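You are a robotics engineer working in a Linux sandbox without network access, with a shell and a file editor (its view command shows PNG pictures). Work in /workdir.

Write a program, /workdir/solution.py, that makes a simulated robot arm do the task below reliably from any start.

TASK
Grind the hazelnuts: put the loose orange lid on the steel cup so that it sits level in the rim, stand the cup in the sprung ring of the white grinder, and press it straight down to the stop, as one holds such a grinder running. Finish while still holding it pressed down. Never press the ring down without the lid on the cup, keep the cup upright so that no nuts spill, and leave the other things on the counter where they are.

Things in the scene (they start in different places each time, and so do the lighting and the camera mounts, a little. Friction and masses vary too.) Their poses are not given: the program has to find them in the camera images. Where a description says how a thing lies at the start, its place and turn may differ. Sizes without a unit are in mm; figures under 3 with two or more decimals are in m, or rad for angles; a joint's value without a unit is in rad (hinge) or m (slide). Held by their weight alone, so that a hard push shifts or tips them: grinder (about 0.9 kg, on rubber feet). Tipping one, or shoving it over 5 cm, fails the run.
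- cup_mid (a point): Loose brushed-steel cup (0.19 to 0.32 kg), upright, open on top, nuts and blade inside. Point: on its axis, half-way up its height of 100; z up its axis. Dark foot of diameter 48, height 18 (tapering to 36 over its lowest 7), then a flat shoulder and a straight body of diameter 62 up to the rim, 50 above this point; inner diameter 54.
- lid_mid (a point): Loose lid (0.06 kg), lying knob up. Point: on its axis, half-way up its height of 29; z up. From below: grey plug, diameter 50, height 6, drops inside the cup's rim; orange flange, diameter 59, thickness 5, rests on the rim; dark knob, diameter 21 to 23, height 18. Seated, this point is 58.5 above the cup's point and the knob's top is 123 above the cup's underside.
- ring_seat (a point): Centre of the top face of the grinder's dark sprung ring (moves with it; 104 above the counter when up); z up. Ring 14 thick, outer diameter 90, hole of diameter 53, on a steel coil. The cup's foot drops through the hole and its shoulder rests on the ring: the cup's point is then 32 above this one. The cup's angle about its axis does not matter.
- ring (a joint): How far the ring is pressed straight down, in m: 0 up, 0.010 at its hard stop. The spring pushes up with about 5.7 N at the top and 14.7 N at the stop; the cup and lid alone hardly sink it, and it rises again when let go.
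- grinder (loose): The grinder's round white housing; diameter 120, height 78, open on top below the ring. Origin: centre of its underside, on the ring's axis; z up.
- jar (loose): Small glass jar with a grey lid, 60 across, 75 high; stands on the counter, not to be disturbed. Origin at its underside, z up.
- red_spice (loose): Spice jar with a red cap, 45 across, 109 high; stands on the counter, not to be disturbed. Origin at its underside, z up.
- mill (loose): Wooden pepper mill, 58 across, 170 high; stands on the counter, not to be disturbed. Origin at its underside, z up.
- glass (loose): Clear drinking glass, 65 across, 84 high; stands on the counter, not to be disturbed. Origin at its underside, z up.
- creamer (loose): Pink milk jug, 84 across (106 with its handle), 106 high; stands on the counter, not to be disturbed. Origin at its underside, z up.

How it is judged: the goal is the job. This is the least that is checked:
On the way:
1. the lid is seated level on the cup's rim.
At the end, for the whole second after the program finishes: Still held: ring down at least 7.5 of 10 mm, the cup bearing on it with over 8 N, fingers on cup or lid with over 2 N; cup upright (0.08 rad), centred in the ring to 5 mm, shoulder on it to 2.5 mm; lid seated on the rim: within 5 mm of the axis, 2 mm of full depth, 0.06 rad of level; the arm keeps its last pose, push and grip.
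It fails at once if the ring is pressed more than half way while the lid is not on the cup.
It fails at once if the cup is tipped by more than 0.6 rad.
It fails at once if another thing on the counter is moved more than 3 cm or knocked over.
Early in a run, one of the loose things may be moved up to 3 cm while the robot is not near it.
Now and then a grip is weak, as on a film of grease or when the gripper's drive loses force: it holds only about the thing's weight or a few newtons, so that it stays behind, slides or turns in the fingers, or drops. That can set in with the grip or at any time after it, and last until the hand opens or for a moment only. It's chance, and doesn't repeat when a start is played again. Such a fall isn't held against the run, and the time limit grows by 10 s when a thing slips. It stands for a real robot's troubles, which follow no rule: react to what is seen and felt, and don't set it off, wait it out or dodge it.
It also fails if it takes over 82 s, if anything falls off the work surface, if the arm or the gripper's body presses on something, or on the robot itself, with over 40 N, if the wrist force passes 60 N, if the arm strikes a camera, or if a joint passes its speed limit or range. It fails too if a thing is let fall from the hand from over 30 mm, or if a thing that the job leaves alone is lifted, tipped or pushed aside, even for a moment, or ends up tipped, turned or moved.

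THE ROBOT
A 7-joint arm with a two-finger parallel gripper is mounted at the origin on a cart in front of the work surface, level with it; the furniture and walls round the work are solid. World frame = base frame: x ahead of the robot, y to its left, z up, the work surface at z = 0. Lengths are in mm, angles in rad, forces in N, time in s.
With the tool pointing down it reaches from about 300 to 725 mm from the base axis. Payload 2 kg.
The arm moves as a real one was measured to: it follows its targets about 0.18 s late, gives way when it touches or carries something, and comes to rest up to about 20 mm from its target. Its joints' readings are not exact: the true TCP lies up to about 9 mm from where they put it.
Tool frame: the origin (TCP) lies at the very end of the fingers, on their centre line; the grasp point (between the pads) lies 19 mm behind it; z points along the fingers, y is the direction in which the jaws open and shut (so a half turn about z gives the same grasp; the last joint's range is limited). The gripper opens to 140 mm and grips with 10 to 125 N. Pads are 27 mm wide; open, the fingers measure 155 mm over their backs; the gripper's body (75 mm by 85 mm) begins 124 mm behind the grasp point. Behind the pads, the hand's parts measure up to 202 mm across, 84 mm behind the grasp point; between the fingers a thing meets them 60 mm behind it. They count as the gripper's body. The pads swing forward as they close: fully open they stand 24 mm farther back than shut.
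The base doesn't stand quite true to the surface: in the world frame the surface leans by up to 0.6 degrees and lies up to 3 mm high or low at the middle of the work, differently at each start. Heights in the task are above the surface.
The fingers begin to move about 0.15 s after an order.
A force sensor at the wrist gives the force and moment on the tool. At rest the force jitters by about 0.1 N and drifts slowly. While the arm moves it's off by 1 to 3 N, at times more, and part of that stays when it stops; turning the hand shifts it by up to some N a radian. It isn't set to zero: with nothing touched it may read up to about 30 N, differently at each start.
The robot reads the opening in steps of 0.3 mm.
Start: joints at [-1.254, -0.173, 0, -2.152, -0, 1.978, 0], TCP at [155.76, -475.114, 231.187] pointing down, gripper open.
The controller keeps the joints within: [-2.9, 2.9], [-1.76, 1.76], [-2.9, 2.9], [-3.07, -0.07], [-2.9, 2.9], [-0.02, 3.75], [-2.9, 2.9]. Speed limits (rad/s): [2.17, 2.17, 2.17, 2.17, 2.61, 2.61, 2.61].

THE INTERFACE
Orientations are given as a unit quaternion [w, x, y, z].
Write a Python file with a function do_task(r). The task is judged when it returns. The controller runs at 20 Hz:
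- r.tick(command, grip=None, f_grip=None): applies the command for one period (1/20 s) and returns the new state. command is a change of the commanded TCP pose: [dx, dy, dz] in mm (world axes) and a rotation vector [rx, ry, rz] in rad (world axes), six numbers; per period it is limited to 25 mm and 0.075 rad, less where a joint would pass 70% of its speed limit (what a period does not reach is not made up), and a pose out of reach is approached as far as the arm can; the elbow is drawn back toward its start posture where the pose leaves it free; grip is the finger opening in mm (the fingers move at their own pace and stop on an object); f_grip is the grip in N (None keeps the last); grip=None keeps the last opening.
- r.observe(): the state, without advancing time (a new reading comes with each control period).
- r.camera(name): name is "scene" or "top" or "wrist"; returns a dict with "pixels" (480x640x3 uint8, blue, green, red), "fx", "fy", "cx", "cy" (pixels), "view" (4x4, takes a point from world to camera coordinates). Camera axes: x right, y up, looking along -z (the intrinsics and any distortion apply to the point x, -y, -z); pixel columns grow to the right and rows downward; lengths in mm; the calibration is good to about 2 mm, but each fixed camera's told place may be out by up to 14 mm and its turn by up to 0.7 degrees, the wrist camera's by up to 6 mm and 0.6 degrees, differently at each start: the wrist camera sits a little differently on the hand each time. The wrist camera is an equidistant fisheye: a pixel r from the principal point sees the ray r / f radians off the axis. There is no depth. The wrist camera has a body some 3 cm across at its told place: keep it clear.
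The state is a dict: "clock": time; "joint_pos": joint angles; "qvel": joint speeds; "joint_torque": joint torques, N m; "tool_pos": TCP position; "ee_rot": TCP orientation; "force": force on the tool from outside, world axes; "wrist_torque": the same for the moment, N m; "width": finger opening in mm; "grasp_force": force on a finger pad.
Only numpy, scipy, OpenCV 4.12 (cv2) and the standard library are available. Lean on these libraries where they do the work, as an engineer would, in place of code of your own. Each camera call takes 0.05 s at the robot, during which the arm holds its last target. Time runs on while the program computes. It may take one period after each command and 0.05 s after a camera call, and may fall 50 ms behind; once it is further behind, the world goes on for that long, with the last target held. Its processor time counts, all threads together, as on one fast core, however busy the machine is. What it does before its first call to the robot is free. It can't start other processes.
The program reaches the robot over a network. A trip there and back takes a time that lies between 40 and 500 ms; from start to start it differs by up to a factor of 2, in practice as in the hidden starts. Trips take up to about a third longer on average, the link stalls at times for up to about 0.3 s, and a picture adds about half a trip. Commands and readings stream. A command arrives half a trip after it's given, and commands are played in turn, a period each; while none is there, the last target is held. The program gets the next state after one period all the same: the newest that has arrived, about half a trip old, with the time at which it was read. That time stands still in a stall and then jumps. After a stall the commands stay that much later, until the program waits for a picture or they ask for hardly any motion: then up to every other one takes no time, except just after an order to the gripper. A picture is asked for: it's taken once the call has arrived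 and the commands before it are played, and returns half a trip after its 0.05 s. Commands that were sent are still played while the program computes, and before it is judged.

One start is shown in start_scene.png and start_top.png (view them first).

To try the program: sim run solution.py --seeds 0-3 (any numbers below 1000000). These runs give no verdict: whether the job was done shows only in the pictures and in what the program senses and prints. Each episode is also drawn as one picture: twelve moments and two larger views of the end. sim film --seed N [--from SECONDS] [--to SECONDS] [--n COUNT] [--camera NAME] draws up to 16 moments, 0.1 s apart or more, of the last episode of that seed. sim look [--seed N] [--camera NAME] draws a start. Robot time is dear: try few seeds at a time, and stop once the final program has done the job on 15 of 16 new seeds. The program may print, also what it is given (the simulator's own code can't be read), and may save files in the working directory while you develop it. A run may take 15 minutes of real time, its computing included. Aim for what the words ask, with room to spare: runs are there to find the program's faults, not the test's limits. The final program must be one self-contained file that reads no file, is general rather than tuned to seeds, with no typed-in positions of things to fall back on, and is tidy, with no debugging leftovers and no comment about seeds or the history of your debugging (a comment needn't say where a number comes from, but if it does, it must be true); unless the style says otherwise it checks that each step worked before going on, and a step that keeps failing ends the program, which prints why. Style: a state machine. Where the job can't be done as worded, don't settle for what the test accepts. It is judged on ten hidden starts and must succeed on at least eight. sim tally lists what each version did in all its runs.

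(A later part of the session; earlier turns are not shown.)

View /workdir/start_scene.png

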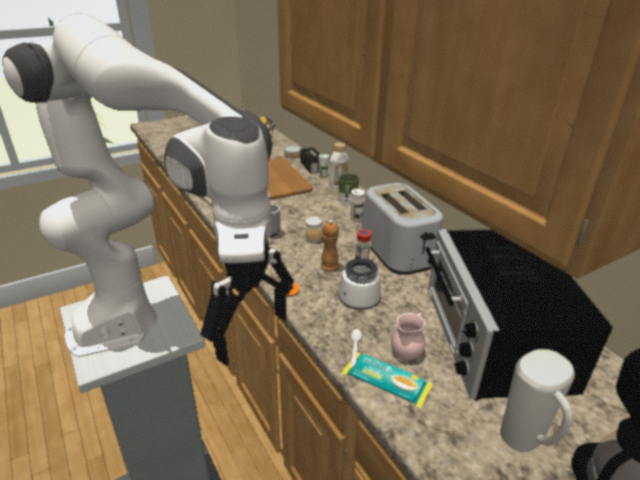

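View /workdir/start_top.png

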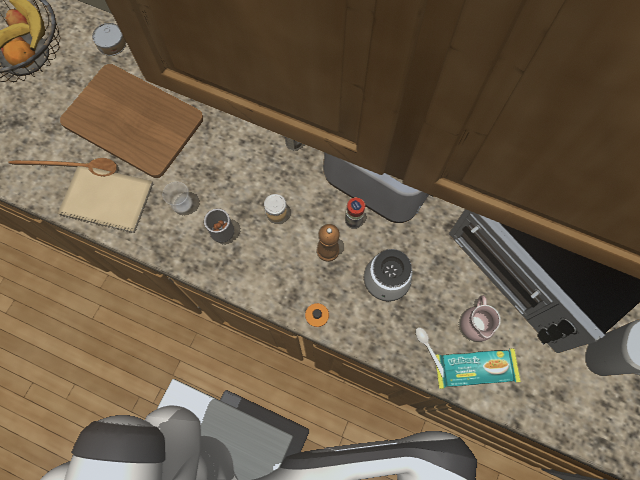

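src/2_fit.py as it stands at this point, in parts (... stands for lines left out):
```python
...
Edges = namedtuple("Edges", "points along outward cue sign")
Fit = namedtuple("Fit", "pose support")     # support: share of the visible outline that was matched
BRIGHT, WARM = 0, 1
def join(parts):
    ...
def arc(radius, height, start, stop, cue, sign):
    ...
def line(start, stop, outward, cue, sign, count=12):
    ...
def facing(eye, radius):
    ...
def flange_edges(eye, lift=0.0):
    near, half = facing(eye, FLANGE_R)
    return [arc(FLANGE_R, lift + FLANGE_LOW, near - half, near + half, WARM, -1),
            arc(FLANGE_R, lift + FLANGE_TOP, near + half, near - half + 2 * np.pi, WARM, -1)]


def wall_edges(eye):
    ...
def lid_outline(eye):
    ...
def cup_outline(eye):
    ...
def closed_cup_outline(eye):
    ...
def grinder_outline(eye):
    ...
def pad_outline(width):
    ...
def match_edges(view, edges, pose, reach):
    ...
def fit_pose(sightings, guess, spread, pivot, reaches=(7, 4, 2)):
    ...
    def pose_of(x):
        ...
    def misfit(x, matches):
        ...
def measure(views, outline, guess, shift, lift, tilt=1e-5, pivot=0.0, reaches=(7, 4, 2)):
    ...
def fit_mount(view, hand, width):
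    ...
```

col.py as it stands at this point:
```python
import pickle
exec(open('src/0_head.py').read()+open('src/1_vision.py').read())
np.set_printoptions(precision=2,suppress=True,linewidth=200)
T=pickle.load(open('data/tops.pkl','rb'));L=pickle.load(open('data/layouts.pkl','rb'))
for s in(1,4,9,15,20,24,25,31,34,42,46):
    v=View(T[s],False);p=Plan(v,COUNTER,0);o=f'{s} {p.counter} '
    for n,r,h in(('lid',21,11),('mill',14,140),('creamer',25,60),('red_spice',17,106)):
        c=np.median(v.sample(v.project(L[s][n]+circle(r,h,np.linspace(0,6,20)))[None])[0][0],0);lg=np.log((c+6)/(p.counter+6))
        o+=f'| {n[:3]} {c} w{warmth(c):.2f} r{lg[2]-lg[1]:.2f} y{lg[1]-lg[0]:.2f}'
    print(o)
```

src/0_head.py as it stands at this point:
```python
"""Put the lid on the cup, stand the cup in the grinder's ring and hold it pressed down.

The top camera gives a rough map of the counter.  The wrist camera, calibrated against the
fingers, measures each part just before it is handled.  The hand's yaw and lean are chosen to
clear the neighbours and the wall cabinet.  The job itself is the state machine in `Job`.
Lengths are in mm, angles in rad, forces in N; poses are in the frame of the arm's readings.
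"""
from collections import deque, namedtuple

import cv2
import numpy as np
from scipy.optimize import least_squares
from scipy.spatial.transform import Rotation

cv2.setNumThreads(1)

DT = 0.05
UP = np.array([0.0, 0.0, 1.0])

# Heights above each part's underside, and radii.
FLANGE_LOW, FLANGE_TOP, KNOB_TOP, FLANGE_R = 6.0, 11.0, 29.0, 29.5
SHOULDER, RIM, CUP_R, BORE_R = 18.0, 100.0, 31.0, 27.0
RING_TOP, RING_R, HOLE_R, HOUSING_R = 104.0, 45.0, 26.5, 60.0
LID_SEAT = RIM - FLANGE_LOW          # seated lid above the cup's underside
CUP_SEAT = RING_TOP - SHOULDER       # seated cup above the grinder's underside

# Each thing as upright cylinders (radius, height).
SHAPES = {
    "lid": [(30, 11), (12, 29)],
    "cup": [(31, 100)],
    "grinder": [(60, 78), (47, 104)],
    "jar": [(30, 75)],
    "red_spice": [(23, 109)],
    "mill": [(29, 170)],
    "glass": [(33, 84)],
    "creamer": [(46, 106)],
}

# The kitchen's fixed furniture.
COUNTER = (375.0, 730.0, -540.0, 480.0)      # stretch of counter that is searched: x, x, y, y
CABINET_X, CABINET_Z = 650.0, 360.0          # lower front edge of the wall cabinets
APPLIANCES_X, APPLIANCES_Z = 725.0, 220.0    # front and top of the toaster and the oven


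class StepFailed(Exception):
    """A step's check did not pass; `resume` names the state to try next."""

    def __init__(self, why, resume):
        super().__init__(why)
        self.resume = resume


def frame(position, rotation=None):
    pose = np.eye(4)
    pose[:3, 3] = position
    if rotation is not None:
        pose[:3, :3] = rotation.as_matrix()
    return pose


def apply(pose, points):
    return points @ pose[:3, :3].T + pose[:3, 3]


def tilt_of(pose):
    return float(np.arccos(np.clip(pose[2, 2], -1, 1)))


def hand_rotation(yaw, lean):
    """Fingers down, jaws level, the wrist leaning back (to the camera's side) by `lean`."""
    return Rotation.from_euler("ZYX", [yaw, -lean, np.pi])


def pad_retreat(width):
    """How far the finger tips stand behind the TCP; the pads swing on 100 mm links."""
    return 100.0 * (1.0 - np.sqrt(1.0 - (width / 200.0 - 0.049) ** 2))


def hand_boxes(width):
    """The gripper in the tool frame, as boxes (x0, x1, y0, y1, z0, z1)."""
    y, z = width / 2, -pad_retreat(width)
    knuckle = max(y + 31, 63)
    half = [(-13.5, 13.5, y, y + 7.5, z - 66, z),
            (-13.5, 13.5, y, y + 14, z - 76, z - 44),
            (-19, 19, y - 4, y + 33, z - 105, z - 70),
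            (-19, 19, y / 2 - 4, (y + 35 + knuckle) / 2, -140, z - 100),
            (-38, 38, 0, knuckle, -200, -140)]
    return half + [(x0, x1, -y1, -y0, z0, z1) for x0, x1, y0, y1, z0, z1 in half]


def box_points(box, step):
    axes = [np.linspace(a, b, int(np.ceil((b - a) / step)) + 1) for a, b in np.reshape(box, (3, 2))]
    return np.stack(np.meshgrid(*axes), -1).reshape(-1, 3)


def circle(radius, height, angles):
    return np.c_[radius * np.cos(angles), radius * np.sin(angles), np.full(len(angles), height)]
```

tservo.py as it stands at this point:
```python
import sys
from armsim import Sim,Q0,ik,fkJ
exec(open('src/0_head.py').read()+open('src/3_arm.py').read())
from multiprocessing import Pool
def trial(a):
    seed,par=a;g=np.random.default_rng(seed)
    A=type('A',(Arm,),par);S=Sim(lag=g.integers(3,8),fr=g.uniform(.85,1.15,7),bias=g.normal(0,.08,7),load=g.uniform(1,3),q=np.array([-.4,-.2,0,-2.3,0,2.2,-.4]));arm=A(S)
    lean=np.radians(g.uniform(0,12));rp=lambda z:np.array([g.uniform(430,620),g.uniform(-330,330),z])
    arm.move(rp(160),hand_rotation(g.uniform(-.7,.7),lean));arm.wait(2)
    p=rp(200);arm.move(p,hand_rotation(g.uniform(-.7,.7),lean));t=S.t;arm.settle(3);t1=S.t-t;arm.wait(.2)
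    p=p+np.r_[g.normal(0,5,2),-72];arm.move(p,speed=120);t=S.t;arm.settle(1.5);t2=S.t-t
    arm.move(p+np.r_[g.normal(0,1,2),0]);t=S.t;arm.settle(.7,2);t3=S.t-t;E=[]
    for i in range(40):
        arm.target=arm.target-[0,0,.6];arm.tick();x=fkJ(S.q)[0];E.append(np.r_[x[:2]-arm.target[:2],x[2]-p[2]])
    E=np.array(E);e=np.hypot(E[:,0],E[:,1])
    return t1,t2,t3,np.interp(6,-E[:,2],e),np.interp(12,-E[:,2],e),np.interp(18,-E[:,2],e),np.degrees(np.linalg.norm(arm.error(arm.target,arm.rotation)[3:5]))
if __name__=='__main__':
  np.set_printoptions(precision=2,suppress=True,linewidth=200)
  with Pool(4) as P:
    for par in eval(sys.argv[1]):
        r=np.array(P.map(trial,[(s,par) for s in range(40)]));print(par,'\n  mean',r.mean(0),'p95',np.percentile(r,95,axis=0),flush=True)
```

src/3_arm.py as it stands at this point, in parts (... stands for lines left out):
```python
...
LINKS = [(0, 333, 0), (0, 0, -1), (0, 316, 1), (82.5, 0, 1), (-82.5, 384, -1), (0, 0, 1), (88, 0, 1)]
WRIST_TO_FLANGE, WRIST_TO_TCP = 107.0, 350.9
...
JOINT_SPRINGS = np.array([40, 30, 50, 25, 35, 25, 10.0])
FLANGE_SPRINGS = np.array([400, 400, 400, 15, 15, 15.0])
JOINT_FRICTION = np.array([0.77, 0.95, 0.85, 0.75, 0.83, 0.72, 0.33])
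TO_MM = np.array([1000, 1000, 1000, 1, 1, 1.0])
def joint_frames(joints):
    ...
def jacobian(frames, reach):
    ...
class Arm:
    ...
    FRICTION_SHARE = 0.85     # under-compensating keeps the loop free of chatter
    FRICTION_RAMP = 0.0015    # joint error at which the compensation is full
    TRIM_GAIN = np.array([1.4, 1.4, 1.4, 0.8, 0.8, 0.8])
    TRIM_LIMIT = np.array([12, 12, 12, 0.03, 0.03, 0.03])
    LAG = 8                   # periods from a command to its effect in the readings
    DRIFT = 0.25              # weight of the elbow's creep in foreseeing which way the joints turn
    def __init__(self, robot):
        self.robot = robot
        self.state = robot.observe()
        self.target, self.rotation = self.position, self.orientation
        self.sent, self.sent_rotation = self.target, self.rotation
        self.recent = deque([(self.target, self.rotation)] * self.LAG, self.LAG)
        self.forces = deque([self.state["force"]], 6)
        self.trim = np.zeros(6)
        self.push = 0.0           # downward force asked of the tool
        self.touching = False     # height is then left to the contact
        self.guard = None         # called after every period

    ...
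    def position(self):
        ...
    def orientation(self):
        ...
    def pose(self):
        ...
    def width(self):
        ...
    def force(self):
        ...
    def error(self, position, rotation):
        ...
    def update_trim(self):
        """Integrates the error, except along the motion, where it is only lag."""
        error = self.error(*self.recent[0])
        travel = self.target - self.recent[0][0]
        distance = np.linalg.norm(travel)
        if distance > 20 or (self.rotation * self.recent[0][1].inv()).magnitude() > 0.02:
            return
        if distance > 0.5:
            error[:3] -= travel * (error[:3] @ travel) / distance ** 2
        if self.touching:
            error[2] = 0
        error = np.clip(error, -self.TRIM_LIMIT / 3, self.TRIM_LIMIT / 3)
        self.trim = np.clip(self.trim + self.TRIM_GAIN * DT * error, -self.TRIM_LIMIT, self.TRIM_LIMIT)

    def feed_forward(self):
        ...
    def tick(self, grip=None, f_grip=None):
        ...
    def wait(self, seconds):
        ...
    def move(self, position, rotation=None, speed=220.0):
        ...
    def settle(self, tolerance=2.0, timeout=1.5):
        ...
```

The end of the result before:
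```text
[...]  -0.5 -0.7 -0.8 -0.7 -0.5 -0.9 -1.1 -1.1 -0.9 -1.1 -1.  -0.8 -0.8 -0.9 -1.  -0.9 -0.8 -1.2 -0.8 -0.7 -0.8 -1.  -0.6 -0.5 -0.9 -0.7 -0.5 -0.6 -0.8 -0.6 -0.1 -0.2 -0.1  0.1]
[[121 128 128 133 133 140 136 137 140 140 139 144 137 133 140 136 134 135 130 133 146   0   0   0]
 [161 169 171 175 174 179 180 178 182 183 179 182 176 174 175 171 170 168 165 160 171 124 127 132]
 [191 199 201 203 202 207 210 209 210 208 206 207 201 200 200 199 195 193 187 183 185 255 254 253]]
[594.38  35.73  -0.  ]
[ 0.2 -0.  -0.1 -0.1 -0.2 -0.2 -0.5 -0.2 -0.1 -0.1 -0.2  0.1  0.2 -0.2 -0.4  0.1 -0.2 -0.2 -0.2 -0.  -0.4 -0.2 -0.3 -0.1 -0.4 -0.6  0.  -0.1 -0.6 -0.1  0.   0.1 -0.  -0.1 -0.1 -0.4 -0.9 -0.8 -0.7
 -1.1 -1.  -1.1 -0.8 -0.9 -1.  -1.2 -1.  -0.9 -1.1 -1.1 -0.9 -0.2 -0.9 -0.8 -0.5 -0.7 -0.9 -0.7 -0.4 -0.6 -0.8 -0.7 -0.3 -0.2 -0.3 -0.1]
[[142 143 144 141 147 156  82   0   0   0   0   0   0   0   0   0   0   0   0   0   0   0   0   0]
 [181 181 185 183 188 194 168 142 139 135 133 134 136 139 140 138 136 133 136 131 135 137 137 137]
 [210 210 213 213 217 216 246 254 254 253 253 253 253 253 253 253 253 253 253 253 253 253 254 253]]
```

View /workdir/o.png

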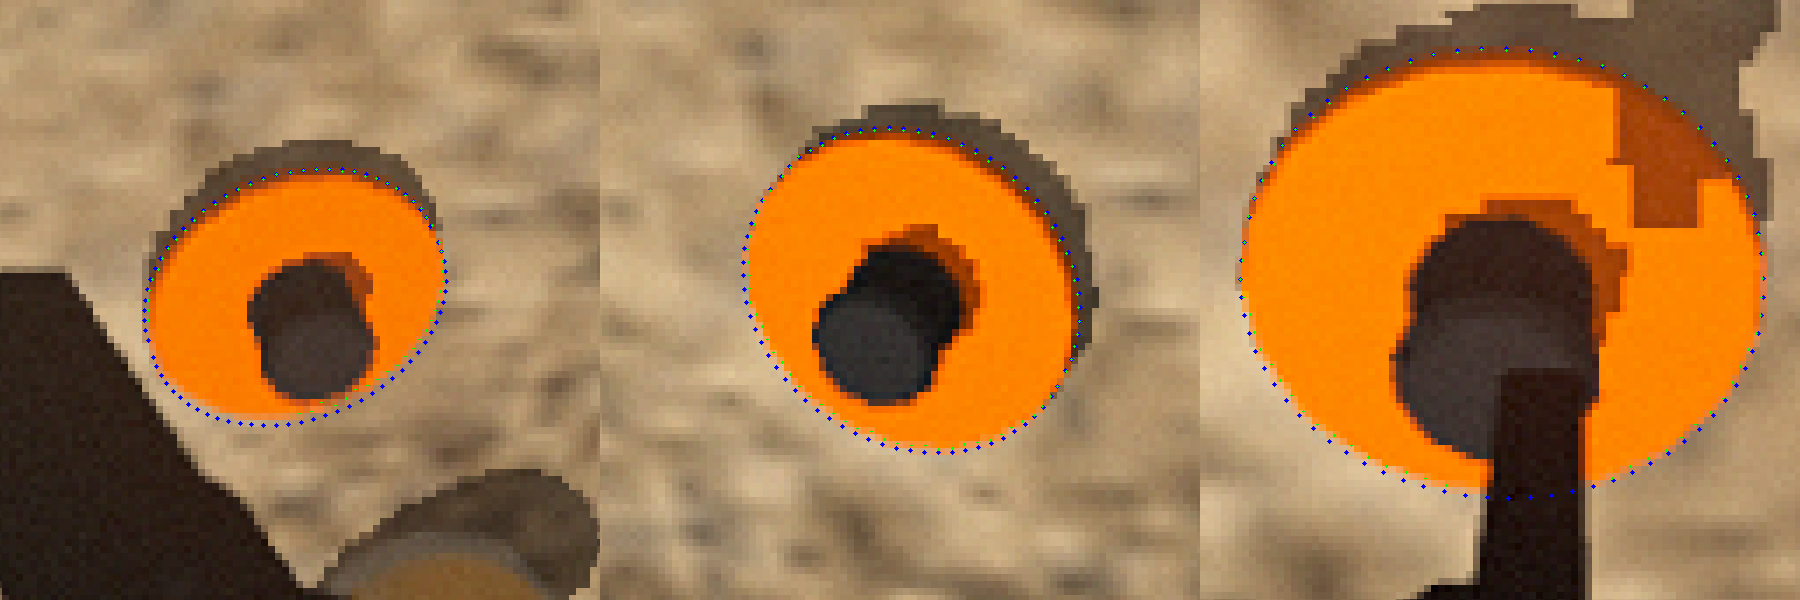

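```bash
cd /workdir; python3 - <<'E'
s=open('src/2_fit.py').read()
s=s.replace('''    near, half = facing(eye, FLANGE_R)
    return [arc(FLANGE_R, lift + FLANGE_LOW, near - half, near + half, WARM, -1),
            arc(FLANGE_R, lift + FLANGE_TOP, near + half, near - half + 2 * np.pi, WARM, -1)]''','''    radius, bevel = FLANGE_R - 0.2, 1.6
    near, half = facing(eye, radius)
    return [arc(radius, lift + FLANGE_LOW, near - half, near + half, WARM, -1),
            arc(radius, lift + FLANGE_TOP - bevel, near + half, near - half + 2 * np.pi, WARM, -1)]''')
open('src/2_fit.py','w').write(s)
s=open('src/1_vision.py').read()
a=s.index("FOUND = {")
s=s[:a]+'''FOUND = {"lid": 0.45, "red_spice": 0.45, "creamer": 0.3, "mill": 0.5,
         "grinder": 0.8, "cup": 0.65, "jar": 0.75, "glass": 0.55}


def around(at, radius):
    return at[0] - radius, at[0] + radius, at[1] - radius, at[1] + radius


'''
open('src/1_vision.py','w').write(s)
s=open('src/0_head.py').read()
s=s.replace("650.0, 360.0","660.0, 360.0").replace("import Rotation","import Rotation, Slerp")
open('src/0_head.py','w').write(s)
s=open('src/3_arm.py').read()
s=s.replace('''        if distance > 0.5:
            error[:3] -= travel * (error[:3] @ travel) / distance ** 2
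        if self.touching:
            error[2] = 0
''','''        if distance > 0.5:
            error[:3] -= travel * (error[:3] @ travel) / distance ** 2
''').replace("if distance > 20 or (","if self.touching or distance > 20 or (").replace("# height is then left to the contact","# the trim must not wind up against a contact")
s=s.rstrip('\n')+'''

    def set_grip(self, width, force):
        """Moves the fingers and waits until they stand still."""
        self.tick(width, force)
        widths = deque(maxlen=4)
        for period in range(40):
            self.tick()
            widths.append(self.width)
            stopped = len(widths) == 4 and np.ptp(widths) < 0.4
            if stopped and (abs(self.width - width) < 2 or self.state["grasp_force"] > 5 or period > 20):
                break

    def lower(self, height, speed, touch, creep=8.0):
        """Goes straight down to `height`, the last `creep` mm slowly; stops and returns True on contact."""
        free, rest = self.force[2], 0
        while rest < 12 and (self.target[2] > height or self.position[2] > height + 0.4):
            left = self.target[2] - height
            self.target = self.target - UP * min(left, DT * min(speed, 8 + 3 * max(left - creep, 0)))
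            rest += left <= 0
            self.tick()
            if min(self.forces[-1][2], self.forces[-2][2]) - free > touch:
                self.target = np.r_[self.target[:2], self.position[2]]
                self.touching = True
                return True
        return False

    def rise(self, height, speed=150.0):
        self.touching = False
        self.move(np.r_[self.target[:2], max(height, self.target[2])], speed=speed)


'''
open('src/3_arm.py','w').write(s)
E
cat > src/4_plan.py <<'E'
# --------------------------------------------------------------------------- keeping clear

YAWS = np.radians(np.arange(-90, 91, 10))
LEANS = np.radians([0, 4, 8, 12, 16, 20])
MARGIN = 28.0             # clearance beyond which more is of no benefit
ROUND = np.linspace(0, 2 * np.pi, 12, endpoint=False)


def hand_points(width):
    """Points on the fingers, the wrist, its boss and the camera, in the tool frame."""
    boss = Rotation.from_euler("z", np.pi / 4).apply(box_points((0, 92, -35, 35, -295, -244), 100))
    wrist = [circle(50, z, ROUND) for z in (-244, -300, -360, -430)]
    camera = box_points((-104, -64, 5, 45, -244, -204), 40)
    return np.vstack([box_points(box, 20) for box in hand_boxes(width)] + wrist + [boss, camera])


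def load_points(name):
    """Points on a carried thing, in its own frame."""
    levels = {"lid": [(25, 0), (FLANGE_R, FLANGE_LOW), (FLANGE_R, FLANGE_TOP)],
              "cup": [(18, 0), (CUP_R, SHOULDER), (CUP_R, 60), (CUP_R, RIM + 5)]}[name]
    return np.vstack([circle(radius, height, ROUND) for radius, height in levels])


def clearance(points, things):
    """Least distance of each set of points (... x n x 3) from the things and the furniture."""
    x, y, z = np.moveaxis(points, -1, 0)
    gap = np.minimum(np.maximum(CABINET_X - x, CABINET_Z - z), np.maximum(APPLIANCES_X - x, z - APPLIANCES_Z))
    for name, at in things.items():
        off = np.hypot(x - at[0], y - at[1])
        for radius, height in SHAPES[name]:
            gap = np.minimum(gap, np.maximum(off - radius, z - at[2] - height))
    return gap.min(-1)


def crowding(gap):
    return (np.maximum(MARGIN - gap, 0) / 8) ** 2


def wrist_bend(tcp, axis):
    """Angle between forearm and hand with the elbow upright; the wrist is singular at 0."""
    wrist = tcp - WRIST_TO_TCP * axis
    out = wrist * [1, 1, 0] / np.hypot(wrist[0], wrist[1])
    wrist = wrist - 88 * (out - axis * (out @ axis))
    reach, rise = wrist @ out, wrist[2] - 333
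    upper, fore, span = np.hypot(316, 82.5), np.hypot(384, 82.5), np.hypot(reach, rise)
    pitch = (np.arctan2(rise, reach) - np.arctan2(82.5, 384)
             - np.arccos(np.clip((span ** 2 + fore ** 2 - upper ** 2) / (2 * span * fore), -1, 1)))
    return np.arccos((np.cos(pitch) * out + np.sin(pitch) * UP) @ axis)


def best_yaw(tcp, lean, width, things, preferred):
    """(cost, yaw, clearance) of the best way to come straight down to `tcp` with this lean."""
    rotations = Rotation.concatenate([hand_rotation(yaw, lean) for yaw in YAWS]).as_matrix()
    points = np.einsum("kij,nj->kni", rotations, hand_points(width)) + tcp
    near = {name: at for name, at in things.items() if np.hypot(*(at - tcp)[:2]) < 230}
    gap = np.minimum(clearance(points, near), clearance(points + 130 * UP, {}))
    bend = np.array([wrist_bend(tcp, axis) for axis in rotations[:, :, 2]])
    cost = (crowding(gap) + (np.maximum(0.45 - bend, 0) / 0.1) ** 2
            + 0.5 * (YAWS - preferred) ** 2 + 3 * abs(lean - LEANS[2]))
    best = np.argmin(cost)
    return cost[best], YAWS[best], gap[best]


def path_cost(path, points, things):
    """How crowded a path of (position, rotation) waypoints is, and its least clearance."""
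    positions = np.array([position for position, _ in path])
    knots = np.r_[0, np.cumsum(np.linalg.norm(np.diff(positions, axis=0), axis=1) + 1)]
    at = np.linspace(0, knots[-1], int(knots[-1] / 25) + 4)
    rotations = Slerp(knots, Rotation.concatenate([rotation for _, rotation in path]))(at).as_matrix()
    centres = np.column_stack([np.interp(at, knots, column) for column in positions.T])
    gap = clearance(np.einsum("kij,nj->kni", rotations, points) + centres[:, None], things)
    return crowding(gap).sum(), gap.min()


def best_path(start, goal, heights, points, things):
    """The lowest clear way: up, across (straight or bowed towards the robot), and up or down to the goal."""
    (p0, r0), (p1, r1) = start, goal
    halfway = Slerp([0, 1], Rotation.concatenate([r0, r1]))(0.5)
    options = []
    for height in sorted({max(h, min(p0[2], p1[2])) for h in heights}):
        a, b = np.r_[p0[:2], height], np.r_[p1[:2], height]
        for bow in (0, 70, 140):
            middle = (a + b) / 2 - [bow, 0, 0]
            if bow and np.hypot(middle[0], middle[1]) < 400:
                break
            path = [start, (a, r0)] + [(middle, halfway)] * (bow > 0) + [(b, r1), goal]
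            cost, gap = path_cost(path, points, things)
            options.append((cost + height / 50 + bow / 50, gap, path))
            if gap >= MARGIN - 5:
                return options[-1][1:]
    return min(options, key=lambda option: option[0])[1:]


E
cat > src/5_job.py <<'E'
# -------------------------------------------------------------------------------- the job

OPEN = {"lid": 44.0, "cup": 82.0}            # opening for the approach
HELD = {"lid": 22.0, "cup": 62.0}            # opening when holding
SQUEEZE = {"lid": 40.0, "cup": 70.0}
WEIGHT = {"lid": 0.6, "cup": 3.1}
OUTLINE = {"lid": lid_outline, "cup": closed_cup_outline}
CUP_GRIP_HEIGHT = 56.0                       # finger tips above the cup's underside
CARRY_HEIGHTS = (32.0, 135.0, 198.0)         # of the lowest point: low, over the jars, over the mill
LOOKOUT_HEIGHT = 210.0
PRESS_FORCE = 20.0                           # the ring reaches its stop at 14.7 N
GOOD_FIT = 0.6
BUMP_FORCE = 30.0
MAX_FAILURES = 4


class GiveUp(Exception):
    pass


class Job:
    """Each state is a method that returns the next state's name, or raises StepFailed."""

    def __init__(self, robot):
        self.robot = robot
        self.arm = Arm(robot)
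        self.arm.guard = self.watch
        self.idle_force = self.arm.force
        self.mount = np.eye(4)    # correction of the wrist camera's pose
        self.things = {}          # centre of the underside of each thing that is standing
        self.floor = 0.0          # height of the counter
        self.lean = LEANS[2]
        self.load = None          # name of what is in the hand
        self.grip = None          # its pose in the tool frame
        self.side_view = None     # picture of the cup or the grinder taken on the way in
        self.failures = {}

    def run(self):
        state = "map_counter"
        while state != "done":
            self.say(state)
            try:
                state = getattr(self, state)()
            except StepFailed as failure:
                self.say(f"{state} failed: {failure}")
                self.failures[state] = self.failures.get(state, 0) + 1
                if self.failures[state] >= MAX_FAILURES:
                    raise GiveUp(f"{state} keeps failing: {failure}")
                state = failure.resume

    def say(self, text):
        print(f"{self.arm.state['clock']:5.1f} s  {text}")

    # ---- senses

    def watch(self):
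        """Runs every period: notices a lost load or a collision."""
        arm = self.arm
        if self.load and arm.width < HELD[self.load] - 7:
            name, self.load = self.load, None
            self.things[name] = np.r_[arm.position[:2], self.floor]
            arm.push = 0.0
            raise StepFailed(f"the {name} slipped out of the fingers", "take_stock")
        if np.linalg.norm(arm.state["force"] - self.idle_force) > BUMP_FORCE + max(arm.push, 0):
            arm.guard, arm.push = None, 0.0
            arm.target, arm.rotation = arm.position, arm.orientation
            arm.wait(0.5)
            raise GiveUp("the hand ran into something")

    def look(self):
        """A wrist picture with the mount corrected and the hand masked."""
        view = View(self.robot.camera("wrist"), fisheye=True)
        view.hand = np.linalg.inv(view.view) @ self.told_mount
        view.view = self.told_mount @ self.mount @ np.linalg.inv(view.hand)
        for box in hand_boxes(self.arm.width):
            view.hide(apply(view.hand, box_points(box, 35)))
        return view

    def look_at_load(self):
        """Measures how the load lies in the hand; returns the picture with the load masked too."""
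        view, best = self.look(), None
        expected = view.hand @ self.grip
        for slide in np.arange(0, 13 if self.load == "lid" else 41, 6):
            fit = measure([view], OUTLINE[self.load], frame(-slide * UP) @ expected, 3, 4, 0.03,
                          pivot=10 if self.load == "lid" else RIM)
            best = fit if best is None or fit.support > best.support else best
            if best.support > 0.85:
                break
        moved = best.pose[:3, 3] - expected[:3, 3]
        self.say(f"{self.load} in hand: moved {moved.round(1)}, tilt {tilt_of(best.pose):.3f}, fit {best.support:.2f}")
        if best.support < GOOD_FIT:
            raise StepFailed(f"cannot make out the {self.load} in the hand", "put_down")
        self.grip = np.linalg.inv(view.hand) @ best.pose
        if self.slid() > (6 if self.load == "lid" else 9) or tilt_of(best.pose) > 0.1:
            raise StepFailed(f"the {self.load} slid or turned in the fingers", "put_down")
        view.hide(apply(best.pose, load_points(self.load)))
        return view

    def slid(self):
        return np.linalg.inv(self.grip)[2, 3] - self.grip_offset(self.load, self.lean)[2]

    def refresh(self, view, radius, skip=()):
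        """Finds the things near the hand again; returns how far each was off."""
        shifts, found = {}, {}
        for name in FOUND:
            at = self.things.get(name)
            if at is None or name in skip or np.hypot(*(at - view.hand[:3, 3])[:2]) > 260:
                continue
            place, score = Plan(view, around(at, radius), at[2]).find(name, found)
            if score > FOUND[name]:
                found[name], shifts[name] = place, place - at
        self.things.update(found)
        return shifts

    def locate(self, name, views, outline, pivot, resume):
        """Refines a standing thing's place from its edges; `pivot` is the height that matters most."""
        fit = measure(views, outline, frame(self.things[name]), 5, 5, 0.008, pivot)
        at = apply(fit.pose, pivot * UP) - pivot * UP
        self.say(f"{name} at {at.round(1)}, fit {fit.support:.2f}")
        if fit.support < (0.45 if name == "grinder" else GOOD_FIT):
            raise StepFailed(f"cannot make out the {name}", resume)
        self.things[name] = at
        return at

    # ---- motions

    def others(self, *names):
        return {name: at for name, at in self.things.items() if name not in names}

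    @staticmethod
    def grip_offset(name, lean):
        """Where the TCP goes above the underside of a thing to be gripped, for yaw 0."""
        if name == "lid":
            height = FLANGE_TOP + 3 + 13.5 * np.sin(lean)
            return np.array([6 * np.tan(lean), 0, height])
        return np.array([25 * np.tan(lean), 0, CUP_GRIP_HEIGHT - pad_retreat(HELD["cup"])])

    def choose_yaw(self, tcp, lean, width, ignore):
        return best_yaw(tcp, lean, width, self.others(*ignore), 0.5 * np.arctan2(tcp[1], tcp[0]) - 0.15)

    def checked_yaw(self, tcp, lean, width, ignore):
        _, yaw, gap = self.choose_yaw(tcp, lean, width, ignore)
        self.say(f"yaw {np.degrees(yaw):.0f}, lean {np.degrees(lean):.0f}, clearance {gap:.0f}")
        if gap < 0:
            raise GiveUp(f"no room for the hand at the {ignore[0]}")
        return yaw

    def choose_lean(self, name, destination, seat):
        """The lean is kept from pick to place, so it has to suit both."""
        def cost(lean):
            up = self.grip_offset(name, lean)[2] * UP
            pick = self.things[name] + up
            place = self.things[destination] + seat * UP + up
            return (self.choose_yaw(pick, lean, OPEN[name], self.parts_of(name))[0]
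                    + self.choose_yaw(place, lean, OPEN[name], (destination, name, "lid"))[0])
        self.lean = min(LEANS, key=cost)

    def parts_of(self, name):
        """A thing, and whatever it stands on or carries."""
        return (name,) + tuple(other for other in ("lid", "cup", "grinder") if other != name and other in self.things
                               and np.hypot(*(self.things[other] - self.things[name])[:2]) < 25)

    def body(self, width):
        points = hand_points(width)
        return np.vstack([points, apply(self.grip, load_points(self.load))]) if self.load else points

    def travel(self, position, rotation, width=None):
        arm = self.arm
        hang = -(arm.rotation.apply(self.grip[:3, 3]))[2] if self.load else 0.0
        heights = [self.floor + hang + height for height in CARRY_HEIGHTS]
        gap, path = best_path((arm.target, arm.rotation), (position, rotation), heights,
                              self.body(width or arm.width), self.things)
        self.say(f"travel at {path[1][0][2]:.0f}, {len(path)} points, clearance {gap:.0f}")
        if gap < 0:
            raise GiveUp("no clear way across the counter")
        for waypoint, turned in path[1:]:
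            if np.linalg.norm(waypoint - arm.target) > 0.5 or (turned * arm.rotation.inv()).magnitude() > 0.01:
                arm.move(waypoint, turned, 260.0 if self.load else 320.0)
        arm.settle(3.0)

    def lookout(self, at):
        """Where the open hand gets a good view of a place and its neighbours."""
        return np.array([np.clip(at[0] + 30, 450, 550), at[1], self.floor + LOOKOUT_HEIGHT]), hand_rotation(-0.1, 0.1)

    def hold_above(self, at, rotation):
        """TCP position that puts the load's underside at `at`."""
        return at - rotation.apply(self.grip[:3, 3])

    def approach(self, name, seat, height):
        """Carries the load to one side of a thing, where the camera sees all of it, and looks."""
        arm, at = self.arm, self.things[name]
        tcp = self.hold_above(at + seat * UP, arm.rotation)
        rotation = hand_rotation(self.checked_yaw(tcp, self.lean, OPEN[self.load], (name,)), self.lean)
        spots = [self.hold_above(np.r_[at[:2], self.floor + h] + rotation.apply([0, side, 0]) * [1, 1, 0], rotation)
                 for h, reach in height for side in (reach, -reach)]
        points = rotation.apply(self.body(arm.width))
        self.travel(min(spots, key=lambda spot: crowding(clearance(points + spot, self.things))
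                        + np.linalg.norm(spot - arm.target) / 100 + 10 * (np.hypot(spot[0], spot[1]) > 715)), rotation)
        self.side_view = self.look_at_load()
        if name not in self.refresh(self.side_view, 45):
            raise StepFailed(f"the {name} is not where it was", "put_down")

    def take(self, name, yaw):
        """Comes down on a thing, grips it and lifts it clear."""
        arm, at = self.arm, self.things[name]
        tcp = at + Rotation.from_euler("z", yaw).apply(self.grip_offset(name, self.lean))
        arm.move(np.r_[tcp[:2], arm.target[2]])
        if arm.lower(tcp[2], 70, 3.0, creep=0) and arm.position[2] > tcp[2] + 5:
            arm.rise(arm.position[2] + 40)
            raise StepFailed(f"the fingers landed on the {name}", "take_stock")
        arm.settle(1.2, 0.6)
        self.grip = np.linalg.inv(arm.pose) @ frame(at)
        arm.set_grip(0, SQUEEZE[name])
        if abs(arm.width - HELD[name]) > 4:
            raise StepFailed(f"gripped {arm.width:.0f} mm instead of the {name}", "take_stock")
        for part in ("lid", name):
            self.things.pop(part, None)
        self.load, arm.push = name, -WEIGHT[name]
        arm.rise(arm.target[2] + CARRY_HEIGHTS[0], 80)
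        arm.settle(3.0, 0.8)
        self.look_at_load()

    def let_go(self):
        """Opens the fingers and draws them up clear of the knob."""
        arm, name, self.load = self.arm, self.load, None
        self.things[name] = (arm.pose @ self.grip)[:3, 3]
        if name == "cup":
            self.things["lid"] = self.things["cup"] + LID_SEAT * UP
        arm.push = 0.0
        arm.set_grip(OPEN[name], 20)
        arm.rise(self.things["lid"][2] + KNOB_TOP + 30)

    def lid_is_seated(self, view):
        """Compares the lid with the cup's wall in one picture, and updates both places."""
        both = measure([view], closed_cup_outline, frame(self.things["cup"]), 4, 4, 0.008, RIM)
        cup = apply(both.pose, LID_SEAT * UP)
        lid = measure([view], lid_outline, frame(cup), 4, 4, 0.08, 8)
        off, lift = np.hypot(*(lid.pose[:2, 3] - cup[:2])), lid.pose[2, 3] - self.things["cup"][2] - LID_SEAT
        self.say(f"lid {off:.1f} off centre, {lift:.1f} high, tilt {tilt_of(lid.pose):.3f}, "
                 f"fits {both.support:.2f} {lid.support:.2f}")
        self.things["lid"] = lid.pose[:3, 3]
        self.things["cup"] = np.r_[cup[:2], self.things["cup"][2]]
        return min(both.support, lid.support) > GOOD_FIT and off < 3.5 and lift < 3 and tilt_of(lid.pose) < 0.07

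    def cup_is_in_ring(self):
        off = self.things["cup"] - self.things["grinder"]
        return np.hypot(off[0], off[1]) < 6 and abs(off[2] - CUP_SEAT) < 6

    # ---- states

    def map_counter(self):
        view, hand = View(self.robot.camera("wrist"), fisheye=True), self.arm.pose
        self.told_mount = view.view @ hand
        self.mount, support = fit_mount(view, hand, self.arm.width)
        if support < GOOD_FIT:
            raise StepFailed("the wrist camera does not see the fingers", "map_counter")
        plan, self.things = Plan(View(self.robot.camera("top"), fisheye=False), COUNTER, 0.0), {}
        for name, threshold in FOUND.items():
            at, score = plan.find(name, self.things)
            if score > (0.7 if name in ("lid", "cup", "grinder") else 0.4) * threshold:
                self.things[name] = at
        for name in ("lid", "cup", "grinder"):
            if name not in self.things:
                raise StepFailed(f"the top camera does not see the {name}", "map_counter")
        return "survey"

    def survey(self):
        """Ties the top camera's map to the arm's frame."""
        arm = self.arm
        position, rotation = self.lookout(self.things["lid"])
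        if position[1] > 0 > arm.target[1]:
            arm.move(np.array([430.0, -200.0, position[2]]), rotation, 500)     # round the arm's own base
        arm.move(position, rotation, 450)
        arm.settle(4.0)
        view = self.look()
        shifts = self.refresh(view, 65)
        if "lid" not in shifts:
            raise StepFailed("the lid is not where the top camera saw it", "take_stock")
        common = np.median(list(shifts.values()), 0)
        self.say(f"shifts { {name: shift[:2].round().tolist() for name, shift in shifts.items()} }")
        for name in self.others(*shifts):
            self.things[name] = self.things[name] + common
        self.side_view = view
        return "grasp_lid"

    def grasp_lid(self):
        arm = self.arm
        arm.tick(OPEN["lid"], 20)
        self.choose_lean("lid", "cup", LID_SEAT)
        tcp = self.things["lid"] + self.grip_offset("lid", self.lean)[2] * UP
        yaw = self.checked_yaw(tcp, self.lean, OPEN["lid"], self.parts_of("lid"))
        self.travel(tcp + 55 * UP, hand_rotation(yaw, self.lean), OPEN["lid"])
        view = self.look()
        at, score = Plan(view, around(self.things["lid"], 40), self.things["lid"][2]).find("lid", {})
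        if score < FOUND["lid"] or np.linalg.norm(at - self.things["lid"]) > 15:
            raise StepFailed("the lid is not where it was", "take_stock")
        self.things["lid"] = at
        self.locate("lid", [view], lid_outline, 8, "take_stock")
        self.take("lid", yaw)
        return "carry_lid"

    def carry_lid(self):
        cup = self.things["cup"][2] - self.floor
        self.approach("cup", LID_SEAT, [(cup + 135, 70), (cup + CARRY_HEIGHTS[0], 115)])
        self.locate("cup", [self.side_view], cup_outline, RIM, "put_down")
        return "seat_lid"

    def seat_lid(self):
        arm = self.arm
        hover = self.hold_above(self.things["cup"] + (RIM + 22) * UP, arm.rotation)
        arm.rise(hover[2])
        arm.move(hover)
        arm.settle(1.5)
        cup = self.locate("cup", [self.side_view, self.look_at_load()], cup_outline, RIM, "put_down")
        seat = self.hold_above(cup + LID_SEAT * UP, arm.rotation)
        arm.move(np.r_[seat[:2], arm.target[2]])
        touched = arm.lower(seat[2] - 3, 15, 1.2, creep=6)
        error = (arm.pose @ self.grip)[:3, 3] - cup - LID_SEAT * UP
        self.say(f"lid lowered to {error.round(1)}, touched {touched}")
        if error[2] > 3:
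            raise StepFailed("the lid's plug caught on the rim", "seat_lid")
        self.let_go()
        return "check_lid"

    def check_lid(self):
        self.arm.settle(3.0)
        if not self.lid_is_seated(self.look()):
            raise StepFailed("the lid does not sit level in the rim", "grasp_lid")
        return "check_cup" if self.cup_is_in_ring() else "grasp_cup"

    def grasp_cup(self):
        arm = self.arm
        arm.tick(OPEN["cup"], 20)
        self.choose_lean("cup", "grinder", CUP_SEAT)
        tcp = self.things["cup"] + self.grip_offset("cup", self.lean)[2] * UP
        yaw = self.checked_yaw(tcp, self.lean, OPEN["cup"], self.parts_of("cup"))
        arm.move(np.r_[tcp[:2], self.things["lid"][2] + KNOB_TOP + 20], hand_rotation(yaw, self.lean))
        arm.settle(2.0)
        self.locate("cup", [self.look()], closed_cup_outline, RIM, "take_stock")
        self.take("cup", yaw)
        return "carry_cup"

    def carry_cup(self):
        self.approach("grinder", CUP_SEAT, [(CARRY_HEIGHTS[0], 135), (135, 95)])
        self.locate("grinder", [self.side_view], grinder_outline, RING_TOP, "put_down")
        return "seat_cup"

    def seat_cup(self):
        arm = self.arm
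        hover = self.hold_above(self.things["grinder"] + (RING_TOP + 24) * UP, arm.rotation)
        arm.rise(hover[2])
        arm.move(hover)
        arm.settle(2.5)
        grinder = self.locate("grinder", [self.side_view, self.look_at_load()], grinder_outline, RING_TOP, "put_down")
        seat = self.hold_above(grinder + CUP_SEAT * UP, arm.rotation)
        arm.move(np.r_[seat[:2], arm.target[2]])
        touched = arm.lower(seat[2] - 6, 35, 2.0, creep=6)
        error = (arm.pose @ self.grip)[:3, 3] - grinder - CUP_SEAT * UP
        self.say(f"cup lowered to {error.round(1)}, touched {touched}")
        if error[2] > 6:
            raise StepFailed("the cup's foot caught on the ring", "seat_cup")
        self.let_go()
        return "check_cup"

    def check_cup(self):
        self.arm.settle(3.0)
        if not self.lid_is_seated(self.look()):
            raise StepFailed("the lid is no longer seated", "take_stock")
        if not self.cup_is_in_ring():
            raise StepFailed("the cup does not stand in the ring", "take_stock")
        return "press"

    def press(self):
        """Pushes on the knob with the shut finger tips, and stays there."""
        arm = self.arm
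        arm.tick(0, 20)
        knob = self.things["lid"] + KNOB_TOP * UP
        lean = min(LEANS[1:], key=lambda lean: self.choose_yaw(knob, lean, 0, self.parts_of("cup"))[0])
        rotation = hand_rotation(self.checked_yaw(knob, lean, 0, self.parts_of("cup")), lean)
        tcp = knob - rotation.apply([-10, 0, 0])        # the tips' lower edge comes to lie by the axis
        arm.move(tcp + 20 * UP, rotation)
        arm.settle(1.5)
        free = arm.force
        if not arm.lower(tcp[2] - 6, 25, 1.5, creep=8):
            raise StepFailed("the fingers did not meet the knob", "take_stock")
        top = arm.target
        for share in np.linspace(0, 1, 24):
            arm.target, arm.push = top - 10 * share * UP, PRESS_FORCE * share
            arm.tick()
        arm.wait(0.4)
        for _ in range(20):
            arm.push = np.clip(arm.push + 1.2 * DT * (PRESS_FORCE - arm.force[2] + free[2]), 0, 1.5 * PRESS_FORCE)
            arm.tick()
        arm.wait(0.4)
        sunk, force = top[2] - arm.position[2], arm.force - free
        self.say(f"pressed {sunk:.1f} mm with {force.round(1)} N, contact {top[2] - tcp[2]:.1f}, "
                 f"drift {(arm.position - top)[:2].round(1)}")
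        fit = measure([self.look()], closed_cup_outline, frame(self.things["cup"] - 10 * UP), 3, 3, 0.03, RIM)
        self.say(f"cup moved {(fit.pose[:3, 3] - self.things['cup']).round(1)} tilt {tilt_of(fit.pose):.3f}, fit {fit.support:.2f}")
        if not 8 < sunk < 14 or force[2] < 16:
            raise StepFailed("the ring is not at its stop", "take_stock")
        return "done"

    # ---- recovery

    def put_down(self):
        raise GiveUp("todo")

    def take_stock(self):
        raise GiveUp("todo")


def do_task(r):
    job = Job(r)
    try:
        job.run()
        job.say("done: holding the cup pressed down")
    except GiveUp as reason:
        job.say(f"giving up: {reason}")
E
cat > devtail.py <<'E'


_do_task = do_task
def do_task(r):
    import pickle, time, builtins, traceback
    rec={'ticks':[],'pics':[],'say':[],'jobs':None}
    class P:
        def observe(s): return r.observe()
        def tick(s,c,g=None,f=None):
            st=r.tick(c,g,f);a=J[0].arm;rec['ticks'].append((st,a.target.copy(),a.sent.copy(),a.push,a.trim.copy()));return st
        def camera(s,n):
            c=r.camera(n);j=J[0];rec['pics'].append((n,c,r.observe(),dict(j.things),j.load,None if j.grip is None else j.grip.copy(),rec['say'][-1]));return c
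    J=[];init=Job.__init__;say=Job.say
    def i2(s,rb):J.append(s);init(s,rb)
    def s2(s,t):rec['say'].append((len(rec['ticks']),t));say(s,t)
    Job.__init__=i2;Job.say=s2
    try:_do_task(P())
    except Exception:print(traceback.format_exc())
    Job.__init__=init;Job.say=say
    rec['mount']=J[0].mount;fn='data/r%d.pkl'%(int(abs(rec['pics'][1][1]['view'][0,3])*1000)%1000000);pickle.dump(rec,open(fn,'wb'));print(fn)
E
cat > build.sh <<'E'
cat src/[0-5]_*.py > solution.py; cat solution.py devtail.py > dev.py
E
sh build.sh; cat > tplan.py <<'E'
import pickle,time
from solution import *
L=pickle.load(open('data/layouts.pkl','rb'))
for s,th in L.items():
    j=Job.__new__(Job);j.things={k:v+[12,0,0] for k,v in th.items()};o=f'{s:2d}';t=time.time()
    for n,d,seat in(('lid','cup',LID_SEAT),('cup','grinder',CUP_SEAT)):
        j.choose_lean(n,d,seat);up=j.grip_offset(n,j.lean)[2]*UP;o+=f' | lean {np.degrees(j.lean):2.0f}'
        for p,ig in((j.things[n]+up,(n,)),(j.things[d]+seat*UP+up,(d,n,'lid'))):
            c,y,g=j.choose_yaw(p,j.lean,OPEN[n],ig);o+=f' ({p[0]:.0f},{p[1]:4.0f}) yaw {np.degrees(y):3.0f} gap {g:3.0f} b {wrist_bend(p,hand_rotation(y,j.lean).as_matrix()[:,2]):.2f}'
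        j.things.pop(n)
    print(o,round(time.time()-t,2))
E
OMP_NUM_THREADS=1 python3 tplan.py
```

```text
 1 | lean  8 (599,  74) yaw -20 gap  23 b 0.53 (575,-324) yaw -20 gap  44 b 0.78 | lean  8 (575,-324) yaw -40 gap  27 b 0.66 (577, 228) yaw   0 gap  28 b 0.82 0.12
 2 | lean  8 (479, -94) yaw  30 gap  54 b 0.44 (483, 258) yaw  10 gap  73 b 0.68 | lean  8 (483, 258) yaw  10 gap  47 b 0.54 (573,  -2) yaw -10 gap  40 b 0.76 0.12
 3 | lean  8 (575, -74) yaw -40 gap  33 b 0.52 (581,-176) yaw -20 gap  40 b 0.72 | lean  8 (581,-176) yaw -20 gap  37 b 0.59 (569, 138) yaw   0 gap  36 b 0.78 0.11
 4 | lean  8 (473,-150) yaw  20 gap  41 b 0.44 (443, 156) yaw   0 gap  62 b 0.66 | lean  8 (443, 156) yaw   0 gap  32 b 0.48 (473,   6) yaw -10 gap 140 b 0.73 0.1
 5 | lean  8 (525, 212) yaw   0 gap  80 b 0.47 (475,  -4) yaw -10 gap  61 b 0.65 | lean  8 (475,  -4) yaw -10 gap  31 b 0.47 (477,-156) yaw -20 gap 122 b 0.73 0.11
 6 | lean  8 (507, 338) yaw  70 gap  30 b 0.56 (463,  -8) yaw -10 gap  53 b 0.65 | lean  8 (463,  -8) yaw -10 gap  27 b 0.47 (467,-152) yaw -20 gap 134 b 0.73 0.1
 7 | lean  8 (441,  -8) yaw -50 gap  70 b 0.43 (499, 348) yaw  10 gap  69 b 0.75 | lean  8 (499, 348) yaw  10 gap  63 b 0.61 (535,-114) yaw -10 gap  78 b 0.74 0.1
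 8 | lean  8 (435, 336) yaw  10 gap  31 b 0.47 (597,-294) yaw -20 gap  24 b 0.79 | lean 16 (597,-294) yaw  40 gap  15 b 0.78 (501, 112) yaw   0 gap 107 b 0.54 0.12
 9 | lean  8 (503, 124) yaw -20 gap  50 b 0.45 (465, 284) yaw  10 gap  74 b 0.69 | lean  8 (465, 284) yaw  10 gap  65 b 0.54 (545,-166) yaw -20 gap  63 b 0.76 0.1
10 | lean 12 (613, -46) yaw -20 gap  26 b 0.42 (503, 186) yaw   0 gap  93 b 0.59 | lean  8 (503, 186) yaw   0 gap  73 b 0.53 (475,-130) yaw -20 gap 143 b 0.73 0.11
11 | lean  8 (477, 370) yaw  10 gap  47 b 0.53 (449,-268) yaw -20 gap  96 b 0.66 | lean  8 (449,-268) yaw -20 gap  90 b 0.51 (507, -30) yaw -10 gap 106 b 0.73 0.11
12 | lean  8 (519,  34) yaw -20 gap  33 b 0.43 (555, 234) yaw   0 gap  50 b 0.74 | lean  8 (555, 234) yaw   0 gap  50 b 0.60 (465,-104) yaw -10 gap 148 b 0.73 0.11
13 | lean  8 (597,  40) yaw -20 gap  25 b 0.52 (505, 330) yaw  10 gap  52 b 0.74 | lean  8 (505, 330) yaw  10 gap  49 b 0.60 (549,-124) yaw -10 gap  64 b 0.75 0.12
14 | lean  8 (595, -68) yaw -20 gap  27 b 0.50 (431,-118) yaw -20 gap 190 b 0.64 | lean  8 (431,-118) yaw -20 gap 187 b 0.46 (471, 274) yaw  10 gap  66 b 0.76 0.11
15 | lean 16 (511, 184) yaw -30 gap  85 b 0.45 (621, -96) yaw -10 gap  27 b 0.51 | lean 16 (621, -96) yaw -20 gap  19 b 0.39 (545,   2) yaw -10 gap  67 b 0.54 0.12
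16 | lean  8 (547, -20) yaw -60 gap  31 b 0.56 (419, 310) yaw  10 gap  81 b 0.68 | lean  8 (419, 310) yaw  10 gap  74 b 0.53 (523,-144) yaw -20 gap  65 b 0.74 0.12
17 | lean  8 (485, 262) yaw  10 gap  76 b 0.45 (441,-144) yaw -20 gap  90 b 0.64 | lean  8 (441,-144) yaw -20 gap  61 b 0.47 (567,   0) yaw -10 gap  46 b 0.76 0.12
18 | lean 12 (605, 150) yaw -20 gap  34 b 0.49 (569,-270) yaw -20 gap  44 b 0.63 | lean  8 (569,-270) yaw -30 gap  25 b 0.62 (555, -34) yaw -10 gap  58 b 0.75 0.12
19 | lean  8 (491, -38) yaw -40 gap  87 b 0.43 (549,-180) yaw -20 gap  72 b 0.69 | lean  8 (549,-180) yaw -20 gap  69 b 0.55 (497, 266) yaw  10 gap  78 b 0.77 0.12
20 | lean 16 (445, 206) yaw -30 gap  85 b 0.45 (601,-300) yaw   0 gap  28 b 0.63 | lean 20 (601,-300) yaw  40 gap  24 b 0.78 (531,  60) yaw -10 gap  90 b 0.46 0.11
21 | lean  8 (469, 160) yaw -20 gap 127 b 0.44 (567, -92) yaw -10 gap  46 b 0.69 | lean  8 (567, -92) yaw -20 gap  27 b 0.55 (569,-230) yaw -20 gap  41 b 0.79 0.12
22 | lean  8 (547, 162) yaw   0 gap  27 b 0.47 (555,  44) yaw -10 gap  58 b 0.68 | lean  8 (555,  44) yaw -10 gap  58 b 0.54 (505,-198) yaw -20 gap  98 b 0.74 0.12
23 | lean  8 (517,-160) yaw -30 gap  84 b 0.43 (433, 252) yaw  10 gap  90 b 0.66 | lean  8 (433, 252) yaw  10 gap  74 b 0.50 (583,  94) yaw -10 gap  30 b 0.79 0.1
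24 | lean 12 (607,-246) yaw -20 gap  26 b 0.45 (447, 312) yaw  10 gap  75 b 0.60 | lean  8 (447, 312) yaw  10 gap  62 b 0.55 (457, -32) yaw -10 gap 156 b 0.73 0.1
25 | lean  8 (591,-136) yaw -10 gap  22 b 0.50 (537, 226) yaw   0 gap  68 b 0.72 | lean  8 (537, 226) yaw   0 gap  68 b 0.58 (469,-202) yaw -20 gap 103 b 0.73 0.12
26 | lean  8 (461, -98) yaw -50 gap  87 b 0.42 (585,-274) yaw -20 gap  26 b 0.76 | lean 16 (585,-274) yaw -60 gap  16 b 0.52 (553, 340) yaw  10 gap  78 b 0.64 0.11
27 | lean 16 (471,-128) yaw  40 gap  29 b 0.45 (617, 338) yaw -10 gap  31 b 0.74 | lean 16 (617, 338) yaw -10 gap  31 b 0.63 (479, -10) yaw -10 gap 162 b 0.54 0.11
28 | lean  8 (581, -40) yaw -10 gap  32 b 0.47 (551,-162) yaw -20 gap  70 b 0.69 | lean  8 (551,-162) yaw -20 gap  67 b 0.55 (561, 302) yaw  10 gap  38 b 0.83 0.12
29 | lean  8 (411,-116) yaw  30 gap  57 b 0.42 (493, 226) yaw   0 gap  97 b 0.69 | lean  8 (493, 226) yaw   0 gap  64 b 0.54 (483,   8) yaw -10 gap 130 b 0.73 0.11
30 | lean 12 (567, 308) yaw  10 gap  38 b 0.47 (601,  82) yaw -10 gap  29 b 0.63 | lean 12 (601,  82) yaw -10 gap  28 b 0.49 (477,-212) yaw -20 gap 125 b 0.63 0.12
31 | lean  8 (569, -82) yaw   0 gap  29 b 0.47 (461, 160) yaw   0 gap 144 b 0.66 | lean  8 (461, 160) yaw   0 gap 144 b 0.49 (449,-106) yaw -20 gap 169 b 0.73 0.12
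32 | lean 16 (601, 328) yaw   0 gap  40 b 0.47 (611,-256) yaw -10 gap  29 b 0.56 | lean 16 (611,-256) yaw   0 gap  24 b 0.47 (519, -36) yaw -10 gap  94 b 0.53 0.15
33 | lean  8 (513,  70) yaw -20 gap  37 b 0.43 (421, 120) yaw   0 gap 184 b 0.65 | lean  8 (421, 120) yaw   0 gap 184 b 0.47 (519,-158) yaw -20 gap  76 b 0.74 0.12
34 | lean  8 (487, 218) yaw   0 gap  84 b 0.44 (433,-272) yaw -20 gap  98 b 0.66 | lean  8 (433,-272) yaw -20 gap  90 b 0.50 (511, -34) yaw -10 gap 102 b 0.73 0.12
35 | lean  8 (563, 120) yaw   0 gap  42 b 0.47 (423, 122) yaw   0 gap 182 b 0.65 | lean  8 (423, 122) yaw   0 gap 182 b 0.47 (545, -82) yaw -10 gap  68 b 0.75 0.12
36 | lean  8 (429,-214) yaw  10 gap  98 b 0.42 (543, -36) yaw -10 gap  70 b 0.67 | lean  8 (543, -36) yaw -10 gap  54 b 0.52 (537, 156) yaw   0 gap  68 b 0.76 0.13
37 | lean  8 (451,-160) yaw  20 gap  82 b 0.43 (511, 298) yaw  10 gap  41 b 0.72 | lean  8 (511, 298) yaw -20 gap  31 b 0.67 (581, -64) yaw -10 gap  32 b 0.77 0.11
38 | lean  8 (549, 288) yaw  60 gap  30 b 0.57 (443,-276) yaw -20 gap  82 b 0.66 | lean  8 (443,-276) yaw -20 gap  69 b 0.51 (483, -74) yaw -10 gap 128 b 0.73 0.11
39 | lean  8 (447,-130) yaw -60 gap  62 b 0.43 (569, -30) yaw -10 gap  44 b 0.69 | lean  8 (569, -30) yaw -10 gap  44 b 0.55 (455, 314) yaw  10 gap  79 b 0.77 0.11
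40 | lean  8 (435,-152) yaw  20 gap  60 b 0.42 (457, -10) yaw -10 gap  83 b 0.65 | lean  8 (457, -10) yaw -10 gap  51 b 0.47 (481, 174) yaw   0 gap 110 b 0.75 0.1
41 | lean 16 (499, 162) yaw -30 gap  72 b 0.42 (611, 124) yaw   0 gap  30 b 0.52 | lean 20 (611, 124) yaw -40 gap  17 b 0.59 (467,-210) yaw -10 gap 165 b 0.45 0.12
42 | lean  8 (523,-220) yaw -20 gap  38 b 0.45 (529, 228) yaw   0 gap  76 b 0.71 | lean  8 (529, 228) yaw   0 gap  61 b 0.57 (575, -76) yaw -10 gap  38 b 0.77 0.13
43 | lean  8 (485,-224) yaw   0 gap  40 b 0.44 (547,-122) yaw -10 gap  66 b 0.68 | lean  8 (547,-122) yaw -10 gap  66 b 0.54 (467, 108) yaw   0 gap 138 b 0.73 0.12
44 | lean  8 (485,-120) yaw  20 gap  36 b 0.43 (533, -32) yaw -10 gap  80 b 0.66 | lean  8 (533, -32) yaw -10 gap  80 b 0.51 (539, 248) yaw   0 gap  66 b 0.80 0.11
45 | lean  8 (449, -70) yaw -50 gap  69 b 0.42 (469, 218) yaw   0 gap  97 b 0.68 | lean  8 (469, 218) yaw   0 gap  62 b 0.52 (489,-216) yaw -20 gap 124 b 0.74 0.12
46 | lean  8 (523,-192) yaw  50 gap  30 b 0.62 (539, 110) yaw   0 gap  61 b 0.68 | lean  8 (539, 110) yaw   0 gap  54 b 0.53 (541, -78) yaw -10 gap  72 b 0.74 0.11
47 | lean  8 (495,  22) yaw -30 gap  82 b 0.42 (503,-174) yaw -20 gap 117 b 0.66 | lean  8 (503,-174) yaw -20 gap 102 b 0.51 (461, 246) yaw  10 gap  92 b 0.75 0.11
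48 | lean  8 (547, 292) yaw  50 gap  27 b 0.54 (445,-280) yaw -20 gap  95 b 0.66 | lean  8 (445,-280) yaw -20 gap  90 b 0.51 (529, -52) yaw -10 gap  84 b 0.74 0.11
```

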